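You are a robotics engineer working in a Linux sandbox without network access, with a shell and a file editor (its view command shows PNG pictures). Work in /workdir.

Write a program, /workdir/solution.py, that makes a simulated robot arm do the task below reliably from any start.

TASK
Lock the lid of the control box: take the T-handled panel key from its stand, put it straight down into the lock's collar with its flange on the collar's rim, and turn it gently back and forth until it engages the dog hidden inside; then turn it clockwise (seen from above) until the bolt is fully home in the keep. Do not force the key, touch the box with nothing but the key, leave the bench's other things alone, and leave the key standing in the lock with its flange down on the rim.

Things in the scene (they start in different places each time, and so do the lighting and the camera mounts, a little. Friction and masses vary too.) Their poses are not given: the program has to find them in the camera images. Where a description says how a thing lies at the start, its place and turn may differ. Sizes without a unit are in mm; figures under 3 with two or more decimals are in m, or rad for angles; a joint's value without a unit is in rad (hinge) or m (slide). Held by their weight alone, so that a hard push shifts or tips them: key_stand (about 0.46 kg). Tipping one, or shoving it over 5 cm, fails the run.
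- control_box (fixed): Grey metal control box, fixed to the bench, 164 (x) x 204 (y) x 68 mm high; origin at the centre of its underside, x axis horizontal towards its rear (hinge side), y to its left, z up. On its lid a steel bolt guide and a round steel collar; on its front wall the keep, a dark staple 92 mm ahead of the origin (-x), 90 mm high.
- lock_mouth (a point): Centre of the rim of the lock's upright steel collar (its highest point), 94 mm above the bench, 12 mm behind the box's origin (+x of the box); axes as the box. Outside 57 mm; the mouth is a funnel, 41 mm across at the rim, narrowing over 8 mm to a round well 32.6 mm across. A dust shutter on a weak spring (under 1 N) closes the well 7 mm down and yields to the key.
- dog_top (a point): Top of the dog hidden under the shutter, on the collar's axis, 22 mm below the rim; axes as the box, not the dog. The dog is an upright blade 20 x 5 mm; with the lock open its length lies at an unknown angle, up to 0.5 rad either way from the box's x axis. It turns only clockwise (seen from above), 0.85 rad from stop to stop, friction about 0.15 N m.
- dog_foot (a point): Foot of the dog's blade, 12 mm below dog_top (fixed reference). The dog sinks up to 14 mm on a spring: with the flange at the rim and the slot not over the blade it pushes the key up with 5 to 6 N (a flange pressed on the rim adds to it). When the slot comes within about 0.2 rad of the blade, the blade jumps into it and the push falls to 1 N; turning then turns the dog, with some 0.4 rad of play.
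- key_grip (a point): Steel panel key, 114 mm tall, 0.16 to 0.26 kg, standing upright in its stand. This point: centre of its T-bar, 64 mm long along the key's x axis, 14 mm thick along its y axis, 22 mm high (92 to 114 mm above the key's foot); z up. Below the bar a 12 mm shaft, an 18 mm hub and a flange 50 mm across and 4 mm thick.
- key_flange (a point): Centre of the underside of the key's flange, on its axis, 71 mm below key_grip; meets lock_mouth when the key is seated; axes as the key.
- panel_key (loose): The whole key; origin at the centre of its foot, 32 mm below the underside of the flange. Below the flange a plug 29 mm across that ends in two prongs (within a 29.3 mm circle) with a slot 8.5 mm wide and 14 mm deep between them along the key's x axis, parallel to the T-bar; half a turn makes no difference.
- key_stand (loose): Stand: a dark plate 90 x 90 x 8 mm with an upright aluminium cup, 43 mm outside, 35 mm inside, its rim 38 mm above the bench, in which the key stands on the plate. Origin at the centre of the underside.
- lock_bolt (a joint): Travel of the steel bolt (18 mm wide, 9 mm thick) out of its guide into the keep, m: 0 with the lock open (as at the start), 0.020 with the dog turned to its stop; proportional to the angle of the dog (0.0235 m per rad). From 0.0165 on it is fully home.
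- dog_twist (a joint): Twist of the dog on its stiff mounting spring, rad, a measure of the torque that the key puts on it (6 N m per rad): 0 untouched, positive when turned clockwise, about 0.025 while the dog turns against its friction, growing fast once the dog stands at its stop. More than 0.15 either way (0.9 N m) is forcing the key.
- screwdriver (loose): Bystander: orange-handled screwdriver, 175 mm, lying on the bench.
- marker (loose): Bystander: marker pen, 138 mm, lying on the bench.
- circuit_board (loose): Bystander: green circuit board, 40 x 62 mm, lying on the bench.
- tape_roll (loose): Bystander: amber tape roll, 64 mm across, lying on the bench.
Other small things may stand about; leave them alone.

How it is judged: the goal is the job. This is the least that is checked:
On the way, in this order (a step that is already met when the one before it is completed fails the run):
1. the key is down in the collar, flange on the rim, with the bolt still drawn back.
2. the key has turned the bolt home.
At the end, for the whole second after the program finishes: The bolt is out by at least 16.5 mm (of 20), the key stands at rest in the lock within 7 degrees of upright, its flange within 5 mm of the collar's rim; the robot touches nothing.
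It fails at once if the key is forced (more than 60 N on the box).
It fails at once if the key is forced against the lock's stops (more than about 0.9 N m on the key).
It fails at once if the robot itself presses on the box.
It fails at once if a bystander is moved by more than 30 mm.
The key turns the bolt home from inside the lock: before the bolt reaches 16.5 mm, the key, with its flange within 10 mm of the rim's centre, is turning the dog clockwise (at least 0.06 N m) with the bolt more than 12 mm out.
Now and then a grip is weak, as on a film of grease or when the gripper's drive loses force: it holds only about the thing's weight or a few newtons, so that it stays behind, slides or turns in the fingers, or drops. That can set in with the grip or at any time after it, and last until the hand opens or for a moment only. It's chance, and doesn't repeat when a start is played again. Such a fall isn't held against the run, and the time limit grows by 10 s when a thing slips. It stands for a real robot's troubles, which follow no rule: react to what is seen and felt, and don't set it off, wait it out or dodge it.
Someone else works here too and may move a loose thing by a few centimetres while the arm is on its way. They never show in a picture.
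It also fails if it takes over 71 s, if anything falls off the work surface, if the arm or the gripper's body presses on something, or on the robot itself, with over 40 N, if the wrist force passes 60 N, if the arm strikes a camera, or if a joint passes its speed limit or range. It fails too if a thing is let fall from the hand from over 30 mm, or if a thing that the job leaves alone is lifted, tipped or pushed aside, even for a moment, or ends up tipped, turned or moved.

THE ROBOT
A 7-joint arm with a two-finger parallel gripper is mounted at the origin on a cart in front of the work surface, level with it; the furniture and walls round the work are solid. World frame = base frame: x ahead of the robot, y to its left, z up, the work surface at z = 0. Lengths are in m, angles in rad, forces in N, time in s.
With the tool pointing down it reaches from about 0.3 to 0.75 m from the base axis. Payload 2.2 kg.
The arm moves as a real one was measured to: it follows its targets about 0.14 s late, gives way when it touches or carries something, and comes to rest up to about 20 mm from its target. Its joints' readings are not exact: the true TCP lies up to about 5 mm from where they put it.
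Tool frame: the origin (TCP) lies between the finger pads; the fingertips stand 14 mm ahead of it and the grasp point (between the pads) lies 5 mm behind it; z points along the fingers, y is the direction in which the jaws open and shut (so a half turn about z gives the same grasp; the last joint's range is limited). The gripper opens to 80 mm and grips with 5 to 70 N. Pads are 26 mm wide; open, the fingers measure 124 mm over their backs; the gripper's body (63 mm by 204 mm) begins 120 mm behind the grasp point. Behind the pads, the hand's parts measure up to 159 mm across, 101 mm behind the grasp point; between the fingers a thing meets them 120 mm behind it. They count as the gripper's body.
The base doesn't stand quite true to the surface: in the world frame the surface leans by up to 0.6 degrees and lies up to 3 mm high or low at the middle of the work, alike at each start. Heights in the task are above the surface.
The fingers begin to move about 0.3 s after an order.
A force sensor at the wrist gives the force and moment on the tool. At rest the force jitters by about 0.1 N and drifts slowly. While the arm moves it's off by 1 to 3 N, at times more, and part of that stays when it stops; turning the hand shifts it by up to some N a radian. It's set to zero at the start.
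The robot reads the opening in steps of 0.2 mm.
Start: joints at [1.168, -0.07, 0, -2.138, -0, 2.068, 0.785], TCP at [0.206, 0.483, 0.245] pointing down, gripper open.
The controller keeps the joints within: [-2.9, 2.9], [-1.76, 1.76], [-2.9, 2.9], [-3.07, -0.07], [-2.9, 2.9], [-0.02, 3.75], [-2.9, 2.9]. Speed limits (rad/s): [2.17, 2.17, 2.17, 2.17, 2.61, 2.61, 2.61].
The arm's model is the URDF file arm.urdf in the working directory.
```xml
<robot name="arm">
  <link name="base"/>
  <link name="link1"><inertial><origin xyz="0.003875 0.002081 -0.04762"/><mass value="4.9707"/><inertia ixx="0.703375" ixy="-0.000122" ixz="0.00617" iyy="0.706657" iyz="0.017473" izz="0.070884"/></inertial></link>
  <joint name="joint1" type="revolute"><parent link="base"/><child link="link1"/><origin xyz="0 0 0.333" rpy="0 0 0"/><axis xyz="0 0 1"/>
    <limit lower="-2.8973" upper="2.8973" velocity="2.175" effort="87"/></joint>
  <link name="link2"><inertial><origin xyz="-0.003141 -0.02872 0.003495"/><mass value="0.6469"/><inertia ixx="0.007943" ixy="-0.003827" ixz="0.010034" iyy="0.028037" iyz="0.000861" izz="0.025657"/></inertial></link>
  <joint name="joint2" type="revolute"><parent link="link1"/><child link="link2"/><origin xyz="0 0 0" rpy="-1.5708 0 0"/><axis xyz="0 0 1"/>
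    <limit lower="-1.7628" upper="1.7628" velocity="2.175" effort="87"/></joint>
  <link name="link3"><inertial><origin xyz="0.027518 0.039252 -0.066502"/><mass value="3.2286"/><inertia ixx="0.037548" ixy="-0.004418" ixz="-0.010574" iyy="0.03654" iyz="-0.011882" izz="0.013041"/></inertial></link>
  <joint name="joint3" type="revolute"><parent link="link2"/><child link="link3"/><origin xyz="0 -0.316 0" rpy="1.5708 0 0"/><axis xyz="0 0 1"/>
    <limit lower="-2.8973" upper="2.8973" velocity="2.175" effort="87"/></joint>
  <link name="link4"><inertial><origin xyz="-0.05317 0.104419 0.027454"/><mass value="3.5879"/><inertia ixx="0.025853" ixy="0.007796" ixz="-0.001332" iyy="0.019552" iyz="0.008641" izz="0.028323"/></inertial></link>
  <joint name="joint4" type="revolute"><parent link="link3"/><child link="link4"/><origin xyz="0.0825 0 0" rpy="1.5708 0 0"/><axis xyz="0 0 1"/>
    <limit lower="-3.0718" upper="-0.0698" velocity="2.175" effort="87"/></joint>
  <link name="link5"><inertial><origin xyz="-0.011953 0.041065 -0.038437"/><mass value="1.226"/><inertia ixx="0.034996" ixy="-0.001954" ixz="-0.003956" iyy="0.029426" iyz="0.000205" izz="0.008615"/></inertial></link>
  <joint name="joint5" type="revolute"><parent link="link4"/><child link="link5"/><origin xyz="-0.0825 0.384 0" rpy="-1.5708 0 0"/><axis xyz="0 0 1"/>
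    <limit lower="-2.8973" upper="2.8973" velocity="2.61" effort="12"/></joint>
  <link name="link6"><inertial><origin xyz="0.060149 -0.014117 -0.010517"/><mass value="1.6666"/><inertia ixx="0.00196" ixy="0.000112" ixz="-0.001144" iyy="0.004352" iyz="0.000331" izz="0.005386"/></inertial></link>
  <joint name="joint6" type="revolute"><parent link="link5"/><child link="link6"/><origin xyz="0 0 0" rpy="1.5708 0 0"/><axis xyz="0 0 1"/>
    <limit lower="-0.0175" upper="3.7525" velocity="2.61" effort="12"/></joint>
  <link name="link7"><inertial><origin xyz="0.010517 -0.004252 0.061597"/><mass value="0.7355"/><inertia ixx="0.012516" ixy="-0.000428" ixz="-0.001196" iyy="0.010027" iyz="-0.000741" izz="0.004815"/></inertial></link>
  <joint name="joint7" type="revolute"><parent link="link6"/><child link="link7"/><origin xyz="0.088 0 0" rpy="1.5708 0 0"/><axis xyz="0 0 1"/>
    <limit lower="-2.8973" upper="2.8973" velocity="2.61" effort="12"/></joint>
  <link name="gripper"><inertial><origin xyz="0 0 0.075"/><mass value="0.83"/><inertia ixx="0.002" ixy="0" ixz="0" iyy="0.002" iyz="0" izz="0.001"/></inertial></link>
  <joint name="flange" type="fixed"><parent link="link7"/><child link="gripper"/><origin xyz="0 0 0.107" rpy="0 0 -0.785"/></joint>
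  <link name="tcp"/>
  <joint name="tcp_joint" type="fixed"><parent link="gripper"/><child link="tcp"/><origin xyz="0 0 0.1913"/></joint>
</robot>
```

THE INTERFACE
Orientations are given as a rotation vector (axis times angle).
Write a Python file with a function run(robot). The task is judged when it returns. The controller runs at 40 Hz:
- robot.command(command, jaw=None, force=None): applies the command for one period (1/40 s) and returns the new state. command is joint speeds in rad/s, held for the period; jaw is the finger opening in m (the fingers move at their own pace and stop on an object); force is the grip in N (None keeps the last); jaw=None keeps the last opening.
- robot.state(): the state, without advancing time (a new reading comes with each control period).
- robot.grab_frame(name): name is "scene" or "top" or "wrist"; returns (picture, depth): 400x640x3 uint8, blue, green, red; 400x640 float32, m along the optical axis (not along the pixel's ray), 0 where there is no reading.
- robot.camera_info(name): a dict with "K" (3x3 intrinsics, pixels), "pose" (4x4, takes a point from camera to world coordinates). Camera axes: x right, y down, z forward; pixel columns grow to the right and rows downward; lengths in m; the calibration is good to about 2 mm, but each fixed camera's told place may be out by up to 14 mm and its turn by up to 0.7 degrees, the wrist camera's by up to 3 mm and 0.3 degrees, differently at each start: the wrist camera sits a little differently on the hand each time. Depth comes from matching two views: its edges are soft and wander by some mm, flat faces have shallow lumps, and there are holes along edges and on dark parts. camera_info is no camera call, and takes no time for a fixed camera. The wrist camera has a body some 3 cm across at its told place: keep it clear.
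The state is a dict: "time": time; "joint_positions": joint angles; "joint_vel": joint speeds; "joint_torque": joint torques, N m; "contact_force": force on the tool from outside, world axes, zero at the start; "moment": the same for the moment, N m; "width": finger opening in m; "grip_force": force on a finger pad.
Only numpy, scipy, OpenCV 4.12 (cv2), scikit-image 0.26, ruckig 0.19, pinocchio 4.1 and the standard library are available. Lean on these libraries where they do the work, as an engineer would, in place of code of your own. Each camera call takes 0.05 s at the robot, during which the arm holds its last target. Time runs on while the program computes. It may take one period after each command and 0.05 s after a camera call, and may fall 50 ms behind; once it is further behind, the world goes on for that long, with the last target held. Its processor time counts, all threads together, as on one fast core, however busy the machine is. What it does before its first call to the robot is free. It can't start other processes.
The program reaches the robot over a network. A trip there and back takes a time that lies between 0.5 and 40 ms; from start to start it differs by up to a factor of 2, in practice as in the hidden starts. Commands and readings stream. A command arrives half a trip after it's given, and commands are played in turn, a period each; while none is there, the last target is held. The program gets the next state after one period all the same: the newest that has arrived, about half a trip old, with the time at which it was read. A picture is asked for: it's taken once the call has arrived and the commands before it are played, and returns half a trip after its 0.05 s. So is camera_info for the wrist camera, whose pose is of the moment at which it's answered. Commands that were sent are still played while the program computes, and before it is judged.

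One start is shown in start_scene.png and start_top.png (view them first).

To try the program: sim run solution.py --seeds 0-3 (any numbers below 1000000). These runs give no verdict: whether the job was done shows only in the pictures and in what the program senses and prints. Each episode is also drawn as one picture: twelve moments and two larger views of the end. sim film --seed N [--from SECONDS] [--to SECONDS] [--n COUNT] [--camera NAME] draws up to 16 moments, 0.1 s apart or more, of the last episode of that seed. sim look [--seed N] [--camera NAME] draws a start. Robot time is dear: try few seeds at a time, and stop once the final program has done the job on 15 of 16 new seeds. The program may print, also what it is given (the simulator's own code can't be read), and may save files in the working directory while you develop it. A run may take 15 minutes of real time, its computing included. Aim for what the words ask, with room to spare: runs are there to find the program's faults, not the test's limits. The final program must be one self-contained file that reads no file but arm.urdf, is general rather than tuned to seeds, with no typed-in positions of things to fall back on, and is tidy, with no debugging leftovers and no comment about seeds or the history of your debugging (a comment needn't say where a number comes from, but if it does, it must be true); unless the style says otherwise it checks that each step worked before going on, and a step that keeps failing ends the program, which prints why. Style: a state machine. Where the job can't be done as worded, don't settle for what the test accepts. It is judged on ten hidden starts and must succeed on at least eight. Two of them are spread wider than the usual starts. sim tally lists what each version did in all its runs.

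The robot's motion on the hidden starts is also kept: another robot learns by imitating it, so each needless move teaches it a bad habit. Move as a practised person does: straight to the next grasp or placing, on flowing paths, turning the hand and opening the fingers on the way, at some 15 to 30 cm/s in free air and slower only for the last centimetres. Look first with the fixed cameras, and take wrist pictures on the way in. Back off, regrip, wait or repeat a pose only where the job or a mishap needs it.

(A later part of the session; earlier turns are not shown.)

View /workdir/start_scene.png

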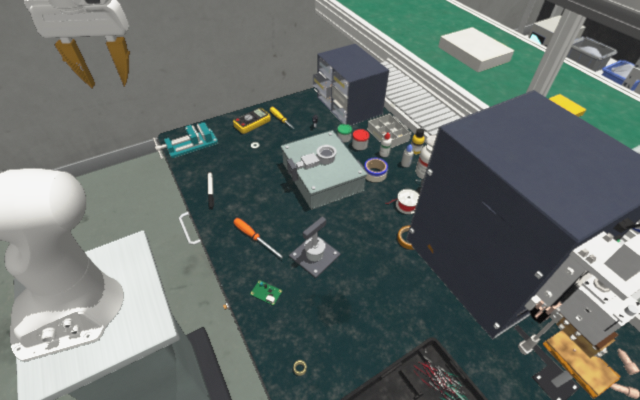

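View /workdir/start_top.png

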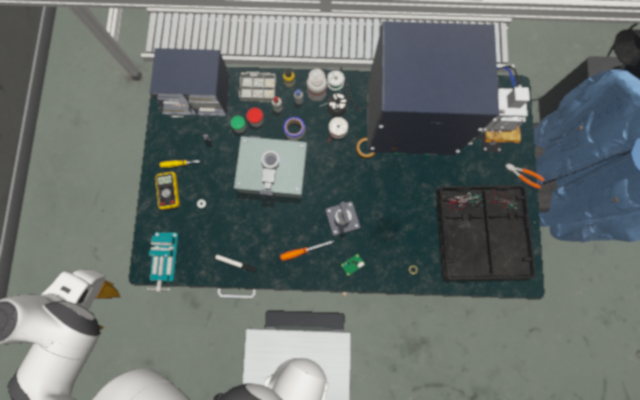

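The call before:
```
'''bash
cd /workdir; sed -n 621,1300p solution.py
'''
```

```text
            continue
        sweep = [np.r_[lock - FLANGE, grasp.lock_yaw + a, grasp.pose[4]]
                 for a in np.linspace(LAST_ANGLE, BACK_ANGLE, 6)]
        if not all(map(reachable, [grasp.pose, sweep[0], sweep[-1], sweep[3], grasp.pose + 0.12 * UP])):
            continue
        grasp.room = min(grasp.clearance(obstacles), clearance(sweep, obstacles, grasp.opening))
        if grasp.room >= least:
            best = grasp
            if grasp.room >= CLEARANCE:
                break
    return best


def follow(q, poses, obstacles):
    """The joint angles after straight moves through the poses, or None if the arm cannot make them freely."""
    for start, end in zip(poses, poses[1:]):
        for pose in np.linspace(start, end, 3 + int(np.abs((end - start) * [5, 5, 5, 1, 1]).max() / 0.12)):
            before, q = q, inverse(pose, q, 3)
            if not attains(q, pose) or np.abs(q - before).max() > 0.3:
                return None
            wrist = DATA.oMi[6].translation.copy()
            if (min(np.hypot(*pose[:2]), np.hypot(*wrist[:2])) < 0.27 or wrist[2] < 0.14
                    or clearance([pose], obstacles, 0.036) < 0.012
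                    or np.linalg.norm(obstacles - wrist, axis=1).min() < 0.12):
                return None
    return q


def choose_lying_grasp(key, lock, arm, clutter, obstacles):
    """A grasp on a lying key's shaft, leaning so that the hand can then hold the key upright, or None."""
    shaft = transform(key, SHAFT)
    yaw = np.arctan2(-key[1, 2], -key[0, 2])
    yaw += 2 * np.pi * np.round(last_joint(shaft, yaw) / (2 * np.pi))
    for tilt, extra_turn in product((-0.8, -0.6), (0, 2 * np.pi, -2 * np.pi)):
        grasp = Grasp(np.r_[shaft + [0, 0, 0.003], yaw + extra_turn, tilt], False, 0.0, lying=True)
        pose = grasp.pose
        if (abs(last_joint(shaft, pose[3])) > 3.6
                or clearance([pose, backed_off(pose, 0.04)], clutter, grasp.opening) < 0.011):
            continue
        held = np.linalg.inv(hand_frame(pose)) @ key
        lifted = np.r_[pose[:2], lock[2] + CARRY_HEIGHT + 0.066, pose[3:]]
        q = follow(arm.q_ref, [arm.goal, backed_off(pose, 0.14)], obstacles)
        q = q if q is None else follow(q, [backed_off(pose, 0.14), pose, lifted], between(obstacles, 0.1, 1.0))
        for turn in sorted(np.arange(-3.6, 3.7, 0.4), key=abs) if q is not None else ():
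            over, seated = (holding(held, lock + [0, 0, height], pose[3] + turn)
                            for height in (PLUG_LENGTH + CARRY_HEIGHT, 0.0))
            if (reachable(seated, wrist_roll=3.0) and
                    follow(q, [lifted, over, seated, *way_to_upright(seated, lock)], obstacles) is not None):
                grasp.lock_yaw = pose[3] + turn - ENTRY_ANGLE
                return grasp
    return None


def choose_moving_grasp(key, arm, clutter, obstacles):
    """An upright grasp on a lying key's shaft, or None."""
    shaft, yaw = transform(key, SHAFT), np.arctan2(-key[1, 2], -key[0, 2])
    for yaw in sorted(yaw + np.pi * np.arange(-2, 3), key=lambda yaw: abs(last_joint(shaft, yaw)))[:2]:
        grasp = Grasp(np.r_[shaft + [0, 0, 0.003], yaw, 0.0], False, 0.0, lying=True)
        if (reachable(grasp.pose) and grasp.clearance(obstacles) > 0.01
                and clearance([grasp.pose], clutter, grasp.opening) > 0.011):
            return grasp
    return None


def free_spot(scenery):
    """The emptiest place on the bench that is in easy reach."""
    spots = np.array([[reach * np.cos(bearing), reach * np.sin(bearing)]
                      for reach, bearing in product(np.linspace(0.42, 0.6, 7), np.linspace(-0.7, 0.7, 25))])
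    return spots[cKDTree(thin_out(scenery, 0.01)[:, :2]).query(spots)[0].argmax()]


def way_to_upright(pose, lock):
    """Poses by which a hand that leans in on the key in the lock gets to look down on it."""
    clear = backed_off(pose, 0.06)
    return [clear, clear + 0.07 * UP, np.r_[lock + [0, 0, 0.17], pose[3], 0.0]]


def holding(held, flange, yaw):
    """The hand pose with this yaw that holds the key upright with its flange at a point."""
    pose = np.r_[0.0, 0.0, 0.0, yaw, np.arctan2(-held[0, 2], -held[2, 2])]
    pose[:3] = flange - transform(hand_frame(pose) @ held, FLANGE)
    return pose


# ---------------------------------------------------------------- feeling

class Contact:
    """Presses the held key down into the lock with a set force, yielding sideways."""

    def __init__(self, arm, held, lock, borne):
        """`borne`: whether the key's weight hangs on the hand now, while the sensor's zero is taken."""
        self.arm, self.held, self.lock = arm, held, lock
        flange = transform(hand_frame(arm.goal) @ held, FLANGE)
        self.axis, self.level = flange[:2], flange[2]
        self.sink = self.spin = self.torque_zero = 0.0
        self.offset, self.offset_due, self.aim = np.zeros(2), np.zeros(2), np.zeros(2)
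        self.force_zero = arm.recent("contact_force", 8)[2] - (0.0 if borne else KEY_WEIGHT)
        self.torque_zero = self.torque
        arm.yielding = True

    @property
    def flange(self):
        return transform(self.arm.frame @ self.held, FLANGE)

    @property
    def gap(self):
        return self.flange[2] - self.lock[2]

    @property
    def force(self):
        return self.arm.recent("contact_force", 2)[2] - self.force_zero

    @property
    def torque(self):
        """Resistance to turning clockwise, taken about the line from the sensor to the plug."""
        line = transform(self.arm.frame, SENSOR) - (self.flange - [0, 0, PLUG_LENGTH / 2])
        return self.arm.recent("moment", 2) @ line / line[2] - self.torque_zero

    def slide(self, distance):
        """Take note that the key has slid up in the fingers (or down, if negative)."""
        self.held = self.held @ make_frame([0, 0, distance], np.eye(3))
        self.level += distance

    def press(self, force, spin=0.0, sway=(0.0, 0.0)):
        """One period of pressing with a force, turning at a rate and swaying off the axis.

        `level` falls until the force is felt. As much of that as the key cannot follow, `sink`,
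        is asked for as a pure push, so that pressing does not tilt the hand. On the way down,
        `aim` keeps the key's foot on the axis; once the key is seated, the axis follows the key.
        """
        arm = self.arm
        seated = self.gap < 0.004
        miss = transform(arm.frame @ self.held, FOOT) - transform(forward(arm.q_due) @ self.held, FOOT)
        self.level -= DT * np.clip((0.007 if seated else 0.011) * (force - self.force), -0.04, 0.04)
        self.sink += 0.15 * miss[2]
        self.spin += np.clip(spin - self.spin, -6.0 * DT, 6.0 * DT)
        if seated:
            self.axis = self.axis + 0.1 * (self.flange[:2] - self.axis - self.offset)
        elif not np.any(sway):
            self.aim = np.clip(self.aim - 0.15 * (miss[:2] + self.offset_due), -0.005, 0.005)
        self.offset += 0.6 * (self.aim + sway - self.offset)
        self.offset_due += (self.offset - self.offset_due) * DT / (LAG + 1.5 * DT)
        flange = np.r_[self.axis + self.offset, self.level + self.sink]
        arm.goal = holding(self.held, flange, arm.goal[3] + self.spin * DT)
        arm.push = self.sink * arm.vertical_stiffness()
        arm.step()


def usual_torque(felt, default):
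    """The torque a little way back along a stroke of (angle, torque) readings, its start left out."""
    earlier = [torque for angle, torque in felt if 0.07 < felt[-1][0] - angle < 0.25 and angle > felt[0][0] + 0.07]
    return np.median(earlier) if len(earlier) > 3 else default


# ---------------------------------------------------------------- the job

class Step(Enum):
    SURVEY = auto()
    APPROACH = auto()
    GRIP = auto()
    LIFT = auto()
    CARRY = auto()
    INSERT = auto()
    SEARCH = auto()
    TURN = auto()
    RELEASE = auto()
    PUT_BACK = auto()
    LET_GO = auto()
    FIND_KEY = auto()
    PICK_UP = auto()
    LAY_DOWN = auto()
    DONE = auto()


class Mishap(Exception):
    """A step did not work; `then` is the step that deals with it."""

    def __init__(self, reason, then):
        super().__init__(reason)
        self.then = then


class Job:
    def __init__(self, robot):
        self.robot = robot
        self.arm = Arm(robot)
        self.camera = WristCamera(robot, self.arm)
        self.obstacles = None               # points on the tall things
        self.scenery = None                 # points on everything but the key, as first seen
        self.clutter = None                 # points on the things round a fallen key
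        self.stand = None
        self.lock = self.box_yaw = None     # centre of the rim, heading of the box
        self.key = None                     # the key's frame in the world when it was last left alone
        self.held = None                    # the key's frame in the hand's frame
        self.grip_dipped = False            # whether the grip has been weak since the key was last seen
        self.view = None                    # the last wrist picture of the held key
        self.grasp = self.closed_width = self.contact = None
        self.engaged, self.blocked_at = False, np.inf
        self.turned = 0.0                   # how far the dog has been felt to turn

    def run(self):
        step, failures = Step.SURVEY, dict.fromkeys(Step, 0)
        while step is not Step.DONE:
            print(f"{self.arm.state['time']:5.1f} s  {step.name}")
            try:
                step = getattr(self, step.name.lower())()
            except Mishap as mishap:
                print(f"{self.arm.state['time']:5.1f} s  {step.name} failed: {mishap}")
                self.arm.brake()
                failures[step] += 1
                if failures[step] > 3:
                    self.withdraw()
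                    print(f"Giving up: {step.name} keeps failing ({mishap}).")
                    return
                step = mishap.then
        print("The bolt is home and the key stands in the lock.")

    # ---- helpers

    @property
    def key_in_lock(self):
        return np.hypot(*(transform(self.key, FLANGE) - self.lock)[:2]) < 0.012

    def plan_grasp(self):
        grasp = choose_grasp(self.key, self.lock, self.box_yaw, self.key_in_lock, self.engaged,
                             self.arm.goal[3], self.obstacles)
        if grasp is None:
            raise Mishap("no grasp keeps the hand clear of the furniture", Step.FIND_KEY)
        print("   grasp", grasp)
        self.grasp, self.arm.jaw = grasp, grasp.opening

    def look_at_key(self):
        """Update the standing key's frame from a wrist picture; returns the length of bar that showed.

        The obstacles, placed by the less exact fixed cameras, are shifted onto what the picture shows of them.
        """
        view = self.camera.look()
        tall = between(transform(view.hand, view.points[::97]), 0.14, 0.4)
        tree = cKDTree(self.obstacles)
        shift = np.zeros(3)
        for _ in range(4):
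            distance, index = tree.query(tall - shift, distance_upper_bound=0.03)
            paired = np.isfinite(distance)
            if paired.sum() > 15:
                shift[:2] = np.median(tall[paired] - self.obstacles[index[paired]], axis=0)[:2]
        self.obstacles = self.obstacles + shift
        found = self.camera.find_bar(view, np.linalg.inv(view.hand) @ self.key, 0.09)
        if found is None:
            return 0.0
        self.key = view.hand @ found[0]
        print("   key", self.key[:3, 3].round(4), heading(self.key).round(3), self.key[:2, 2].round(3), round(found[1], 4), shift.round(4))
        return found[1]

    def look_at_held_key(self):
        """Update the key's frame in the hand from a wrist picture; returns its shift in the key's axes, or None."""
        view = self.view = self.camera.look()
        self.grip_dipped = False
        if self.grasp.lying:
            points = self.camera.solid_points(view)
            points = points[np.linalg.norm(points - self.held[:3, 3], axis=1) < 0.115]
            points = points[key_distance(transform(np.linalg.inv(self.held), points)) < 0.02]
            share, held = fit_key(points, self.camera.mount[:3, 3], self.held) if len(points) > 200 else (0.0, None)
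            print("   share", share, len(points))
            if share < 0.85:
                return None
        else:
            found = (self.camera.find_bar(view, self.held, 0.05)
                     or self.camera.find_bar(view, self.held @ make_frame([0, 0, -0.02], np.eye(3)), 0.05))
            if found is None:
                return None
            held = found[0]
            flange = held @ make_frame(FLANGE, np.eye(3))
            centre = self.camera.fit_circle(view, flange, FLANGE_RADIUS, 0.003, dark_inside=False)
            if centre is not None:
                held[:3, 3] += centre - flange[:3, 3]
        print("   held", (held[:3, 3] * 1e3).round(1), held[:3, 2].round(3), held[:3, 0].round(3))
        moved, self.held = (held[:3, 3] - self.held[:3, 3]) @ held[:3, :3], held
        return moved

    def watch_for_drop(self):
        self.grip_dipped |= self.arm.state["grip_force"] < 0.8 * GRIP_FORCE
        if self.arm.state["width"] < self.closed_width - 0.005:
            raise Mishap("the key has slipped out of the fingers", Step.FIND_KEY)

    def lower_gently(self, goal, speed=0.035, until=0.0, force=4.0):
        """Move to a pose, but stop at a touch from below; returns whether the way was free."""
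        arm = self.arm
        zero = arm.recent("contact_force", 8)[2]
        arm.start(goal, speed)
        while arm.strokes and arm.remaining() > until:
            arm.step()
            if arm.recent("contact_force", 2)[2] - zero > force:
                arm.brake()
                return False
        return True

    def over_lock(self, height, offset=(0.0, 0.0)):
        """The pose that holds the key's foot at a height over the rim, ready to go in."""
        flange = self.lock + np.r_[offset, PLUG_LENGTH + height]
        return holding(self.held, flange, self.grasp.lock_yaw + ENTRY_ANGLE)

    def lookouts(self):
        """Poses close to the lock from which its well shows past the key, least detour first."""
        yaw = self.grasp.lock_yaw + ENTRY_ANGLE
        poses = [self.over_lock(CARRY_HEIGHT, distance * np.array([np.cos(yaw + side), np.sin(yaw + side)]))
                 for distance, side in product((-0.03, -0.045, -0.06, -0.08, -0.11, -0.14), np.linspace(-1.6, 1.6, 7))]
        poses.sort(key=lambda pose: np.linalg.norm((pose - self.arm.goal)[:2])
                   + 2 * np.linalg.norm(pose[:2] - self.lock[:2]))
        return (pose for pose in poses if self.camera.would_show(self.view, self.held, pose, self.lock, 0.021)
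                and reachable(pose, wrist_roll=3.0) and clearance([pose], self.obstacles, self.closed_width) > 0.01)

    def angle(self):
        return self.arm.yaw - self.grasp.lock_yaw

    def press(self, force, spin=0.0, sway=(0.0, 0.0)):
< truncated lines 316-375 >
....scenery[~on_key & (self.scenery[:, 2] < 0.16)]
        self.arm.record(self.robot.state())
        print("   survey", self.lock.round(3), self.box_yaw.round(3), self.key[:3, 3].round(3), len(self.obstacles))
        return Step.APPROACH

    def approach(self):
        """Bring the open fingers round the bar, correcting the aim from wrist pictures on the way."""
        arm = self.arm
        self.plan_grasp()
        if np.linalg.norm((arm.goal - self.grasp.pose)[:2]) > 0.04:
            hover = backed_off(self.grasp.pose, 0.095)
            for corner in route(arm.goal, hover, self.obstacles, arm.jaw):
                print("   corner", corner)
                arm.move(corner, FAST, until=0.06)
            arm.move(hover, FAST, until=0.035)
        arm.move(backed_off(self.grasp.pose, STAND_OFF), 0.12, until=0.035)
        for attempt in range(6):
            aimed = self.key
            whole = self.look_at_key() > BAR_LENGTH - 0.008 - 0.003 * attempt
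            shift, twist = self.key[:3, 3] - aimed[:3, 3], wrap(heading(self.key) - heading(aimed), np.pi)
            self.grasp.pose = self.grasp.pose + np.r_[shift, twist, 0.0]
            self.grasp.lock_yaw += twist * self.key_in_lock
            if whole and self.grasp.clearance(self.obstacles) < min(self.grasp.room, CLEARANCE) - 0.006:
                self.plan_grasp()
                whole = False
            if not whole:
                arm.move(backed_off(self.grasp.pose, STAND_OFF + 0.02), 0.15)
                continue
            if arm.remaining() > 0.02 or np.linalg.norm(shift) > 0.007 or abs(twist) > 0.15:
                arm.move(backed_off(self.grasp.pose, STAND_OFF), 0.12, until=0.01)
                continue
            if not self.lower_gently(self.grasp.pose, NEAR, until=0.004 if self.grasp.by_ends else 0.018, force=8.0):
                raise Mishap("the fingers have met something", Step.APPROACH)
            return Step.GRIP
        raise Mishap("the key's bar is not where it was expected", Step.FIND_KEY)

    def grip(self):
        arm = self.arm
        arm.jaw = 0.0
        for _ in range(50):
            arm.step()
            widths = [state["width"] for state in list(arm.history)[-3:]]
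            if arm.state["grip_force"] > 0.7 * GRIP_FORCE and np.ptp(widths) < 0.0005:
                break
        else:
            raise Mishap("the grip is weak", Step.LET_GO)
        self.closed_width = arm.state["width"]
        if abs(self.closed_width - self.grasp.width) > 0.004:
            raise Mishap(f"the fingers closed to {1000 * self.closed_width:.0f} mm", Step.LET_GO)
        swivel = make_frame(np.zeros(3), pin.rpy.rpyToMatrix(0, 0, self.grasp.skew))
        self.key = self.key @ swivel
        self.held = np.linalg.inv(arm.frame) @ self.key
        if self.grasp.lying and self.grasp.pose[4] == 0:
            return Step.LAY_DOWN
        if self.grasp.lying or not self.key_in_lock:
            return Step.LIFT
        if self.look_at_held_key() is None:
            raise Mishap("the key is not between the pads", Step.LET_GO)
        arm.yielding = True
        arm.move(holding(self.held, transform(arm.frame @ self.held, FLANGE), arm.goal[3]), NEAR)
        self.contact = Contact(arm, self.held, self.lock, borne=False)
        return Step.INSERT

    def lift(self):
        """Draw the key straight up, and see that it comes along."""
        arm = self.arm
        rise = self.over_lock(CARRY_HEIGHT)[2] - arm.goal[2]
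        arm.load = KEY_WEIGHT
        arm.move(arm.goal + rise * UP, 0.2, until=rise - (0.07 if self.grasp.lying else 0.03), watch=self.watch_for_drop)
        moved = self.look_at_held_key()
        slack = 0.015 if self.grasp.lying else 0.004
        if moved is None or abs(moved[2]) > slack or arm.state["grip_force"] < 0.5 * GRIP_FORCE:
            raise Mishap("the key slides in the fingers", Step.PUT_BACK)
        arm.step()
        return Step.CARRY

    def carry(self):
        """Bring the key over the collar, by way of a spot from which one picture shows both."""
        arm, watch = self.arm, self.watch_for_drop
        rim = None
        for lookout in islice(self.lookouts(), 0, 9, 4):
            corners = route(arm.goal, lookout, self.obstacles, self.closed_width)
            print("   lookout", (lookout[:2] - self.lock[:2]).round(3), corners)
            arm.run(until=0.055, watch=watch)
            for corner in corners:
                arm.move(corner, 0.2, until=0.04, watch=watch)
            arm.move(lookout, FAST, until=0.006, watch=watch)
            self.look_at_held_key()
            rim = self.camera.find_rim(self.view, self.lock)
            if rim is not None:
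                well = self.camera.find_well(self.view, rim)
                print("   rim", rim, "well", well)
                self.lock = rim if well is None else well
                if well is not None:
                    break
        if rim is None:
            raise Mishap("the collar is not to be seen", Step.CARRY)
        arm.move(self.over_lock(0.02), 0.15, until=0.012, watch=watch)
        if self.grip_dipped:
            self.look_at_held_key()
        arm.move(self.over_lock(0.008), 0.04, until=0.003, watch=watch)
        self.contact = Contact(arm, self.held, self.lock, borne=True)
        return Step.INSERT

    def insert(self):
        """Lower the key until its flange is on the rim; where it catches on the well's lip, sway it to and fro."""
        arm, contact, gaps, caught = self.arm, self.contact, deque(maxlen=6), 0
        for _ in range(round(6.0 / DT)):
            force = np.interp(contact.gap, (0.003, 0.009), (SEAT_FORCE, FEEL_FORCE))
            gaps.append(contact.gap)
            still = len(gaps) == gaps.maxlen and gaps[0] - gaps[-1] < 0.0005 and contact.force > force - 1.5
            if still and contact.gap < 0.0035:
                print("   seated", contact.gap.round(4), (contact.flange - self.lock).round(4))
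                return Step.LET_GO if self.grasp.lying else Step.TURN if self.engaged else Step.SEARCH
            if gaps[0] - gaps[-1] > 0.002:
                if caught:
                    print("   freed", caught * DT, contact.gap.round(4), (contact.flange - self.lock).round(4))
                caught = 0
            elif still or caught:
                if caught % 40 == 0:
                    print("   caught", contact.gap.round(4), (contact.flange - self.lock).round(4))
                    moved = self.look_at_held_key()
                    if moved is not None and abs(moved[2]) > 0.0015:
                        contact.slide(moved[2])
                        gaps.clear()
                        caught = 0
                        continue
                caught += 1
            phase = 2 * np.pi * 1.3 * caught * DT
            reach = min(0.007 + 0.002 * caught * DT, 0.011) * np.sin(phase)
            self.press(force, sway=reach * np.array([np.cos(phase / 5), np.sin(phase / 5)]))
        reason = f"the flange stays {1000 * contact.gap:.0f} mm above the rim"
        if contact.gap < 0.015:
            raise Mishap(reason, Step.LET_GO)
        arm.push, arm.yielding, self.contact = 0.0, False, None
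        arm.move(arm.goal + (PLUG_LENGTH + CARRY_HEIGHT - contact.gap) * UP, 0.12, until=0.02)
        raise Mishap(reason, Step.CARRY)

    def search(self):
        """Turn the key gently back and forth until the dog resists a clockwise stroke."""
        for direction, limit in ((1, BACK_ANGLE), (-1, FORTH_ANGLE)) * 2:
            felt = []
            while direction * (limit + self.grasp.lock_yaw - self.arm.goal[3]) > 0.02:
                self.press(SEAT_FORCE, 0.55 * direction)
                if direction * self.contact.spin < 0.3:
                    continue
                felt.append((direction * self.angle(), -direction * self.contact.torque))
                usual = usual_torque(felt, FREE_TORQUE)
                if felt[-1][1] > usual + 0.085:
                    print("   resists", direction, self.angle(), felt[-1][1], usual)
                    if direction > 0:
                        break
                    self.contact.torque_zero += usual - FREE_TORQUE
                    self.engaged = True
                    return Step.TURN
        raise Mishap("the key does not find the dog", Step.LET_GO)

    def turn(self):
        """Turn the key clockwise until the dog stands firmly at its stop."""
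        felt, before = [], self.angle()
        while before > LAST_ANGLE - 0.05:
            self.press(SEAT_FORCE, -0.55 if self.turned < DOG_TRAVEL - 0.18 else -0.3)
            self.turned, before = self.turned + before - self.angle(), self.angle()
            felt.append((-before, self.contact.torque))
            if felt[-1][1] > np.clip(usual_torque(felt, 0.22) + 0.18, 0.34, 0.5):
                print("   stop", before, self.turned, felt[-1][1], usual_torque(felt, 0.22))
                again, self.blocked_at = abs(before - self.blocked_at) < 0.08, before
                if self.turned > DOG_TRAVEL - 0.1 or (again and before < 0.3 - DOG_TRAVEL):
                    return Step.RELEASE
                self.turned -= self.ease_off()
                raise Mishap("the key is blocked short of the dog's full travel", Step.TURN)
        self.engaged, self.turned = False, 0.0
        raise Mishap("the key turns without meeting the stop", Step.SEARCH)

    def release(self):
        """Ease the key off the stop, let go, rise, and see that it stays seated."""
        arm = self.arm
        self.ease_off()
        arm.jaw = self.grasp.opening
        self.ease_off(6)
        self.open_fingers()
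        self.key = arm.frame @ self.held
        arm.move(backed_off(arm.goal, 0.08), 0.2, until=0.01)
        seen = self.look_at_key()
        arm.run()
        gap = transform(self.key, FLANGE)[2] - self.lock[2]
        print("   final gap", gap)
        if not seen:
            raise Mishap("the key is not to be seen in the lock", Step.FIND_KEY)
        if gap > 0.0035:
            self.engaged = False
            raise Mishap(f"the flange stands {1000 * gap:.0f} mm above the rim", Step.APPROACH)
        return Step.DONE

    def put_back(self):
        """Lower a slipping key to where it was taken from."""
        arm = self.arm
        arm.run(watch=self.watch_for_drop)
        self.look_at_held_key()
        fall = (arm.frame @ self.held)[2, 3] - self.key[2, 3]
        arm.move(arm.goal - fall * UP, 0.1, until=0.005, watch=self.watch_for_drop)
        return Step.LET_GO

    def let_go(self):
        """Open the fingers, to take hold afresh."""
        arm, contact = self.arm, self.contact
        arm.run()
        if contact:
            position = self.lock - FLANGE + [0, 0, np.clip(contact.gap, 0.003, 0.015)]
            self.key = make_frame(position, pin.rpy.rpyToMatrix(0, 0, heading(arm.frame @ self.held)))
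        self.open_fingers()
        if not self.grasp.lying:
            return Step.APPROACH
        if contact is None:
            arm.move(backed_off(arm.goal, 0.06), 0.15, until=0.015)
            return Step.FIND_KEY
        for pose in way_to_upright(arm.goal, self.lock):
            arm.move(pose, 0.15, until=0.015)
        return Step.APPROACH

    def find_key(self):
        """Look for a key that is not where it was thought to be: in the stand, in the lock, or lying about."""
        arm = self.arm
        arm.jaw, arm.load, arm.push, arm.yielding, self.contact = 0.06, 0.0, 0.0, False, None
        arm.move(arm.goal + max(0.03, 0.2 - arm.goal[2]) * UP, 0.15)
        arm.wait(0.4)
        below, ahead = arm.goal.copy(), np.array([np.cos(arm.goal[3]), np.sin(arm.goal[3])])
        for shift in (None, -0.05, -0.08, 0.1, -0.2):
            if shift is not None:
                pose = np.r_[below[:2] + shift * ahead, 0.3, below[3], 0.0]
                while clearance([pose], self.obstacles, arm.jaw) < CLEARANCE or np.hypot(*pose[:2]) > 0.68:
                    pose[:2] *= 0.96
                if not reachable(pose) or np.hypot(*pose[:2]) < 0.3:
                    continue
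                arm.move(pose, FAST)
                arm.wait(0.2)
            view = self.camera.look()
            for place in (np.r_[self.stand, BAR_IN_STAND], self.lock - FLANGE + [0, 0, 0.008]):
                found = self.camera.find_bar(view, np.linalg.inv(view.hand) @ make_frame(place, np.eye(3)), 0.07)
                if found and found[1] > BAR_LENGTH - 0.02:
                    self.key = view.hand @ found[0]
                    return Step.APPROACH
            points = near(between(transform(view.hand, self.camera.solid_points(view)), -0.02, 0.15), below, 0.3)
            plane = fit_plane(between(points, -0.02, 0.02)[::9], (0.006, 0.003))
            points = points[points[:, 2] - points[:, :2] @ plane[:2] - plane[2] > 0.005]
            share, key = find_lying_key(points, (view.hand @ self.camera.mount)[:3, 3], self.scenery)
            print("   lying", share, key)
            if share > 0.5:
                below[:2] = transform(key, SHAFT)[:2]
            if share > 0.78:
                self.key = key
                self.clutter = thin_out(points, 0.005)
                return Step.PICK_UP
        raise Mishap("the key is not to be seen", Step.FIND_KEY)

    def pick_up(self):
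        """Bring the open fingers round a lying key's shaft."""
        arm = self.arm
        grasp = choose_lying_grasp(self.key, self.lock, arm, self.clutter,
                                   np.vstack([self.obstacles, thin_out(between(self.scenery, 0.045, 0.16), 0.015)]))
        grasp = grasp or choose_moving_grasp(self.key, arm, self.clutter, self.obstacles)
        print("   grasp", grasp)
        if grasp is None:
            raise Mishap("the key lies where the fingers cannot take it", Step.FIND_KEY)
        self.grasp, arm.jaw = grasp, grasp.opening
        arm.move(backed_off(grasp.pose, 0.14), FAST, until=0.02)
        arm.move(backed_off(grasp.pose, 0.03), 0.15, until=0.008)
        self.lower_gently(grasp.pose)
        return Step.GRIP

    def lay_down(self):
        """Move a key that lies awkwardly to a free place, pointing so that it can be stood up from there."""
        arm, watch, spot = self.arm, self.watch_for_drop, free_spot(self.scenery)
        turn = np.arctan2(spot[1], spot[0]) + 1.3 - np.arctan2(-self.key[1, 2], -self.key[0, 2])
        lowest = min(transform(self.key, FLANGE)[2] - FLANGE_RADIUS, self.key[2, 3] - BAR_TOP)
        yaw = arm.goal[3] + turn
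        down = np.r_[spot, arm.goal[2] - lowest + 0.008, yaw + 2 * np.pi * np.round(last_joint(spot, yaw) / (2 * np.pi)), 0.0]
        arm.load = KEY_WEIGHT
        arm.move(np.r_[arm.goal[:2], 0.16, arm.goal[3:]], 0.2, until=0.03, watch=watch)
        arm.move(np.r_[spot, 0.16, down[3:]], FAST, until=0.02, watch=watch)
        arm.move(down + 0.015 * UP, 0.2, until=0.01, watch=watch)
        self.lower_gently(down - 0.012 * UP)
        return Step.LET_GO


def run(robot):
    Job(robot).run()
```

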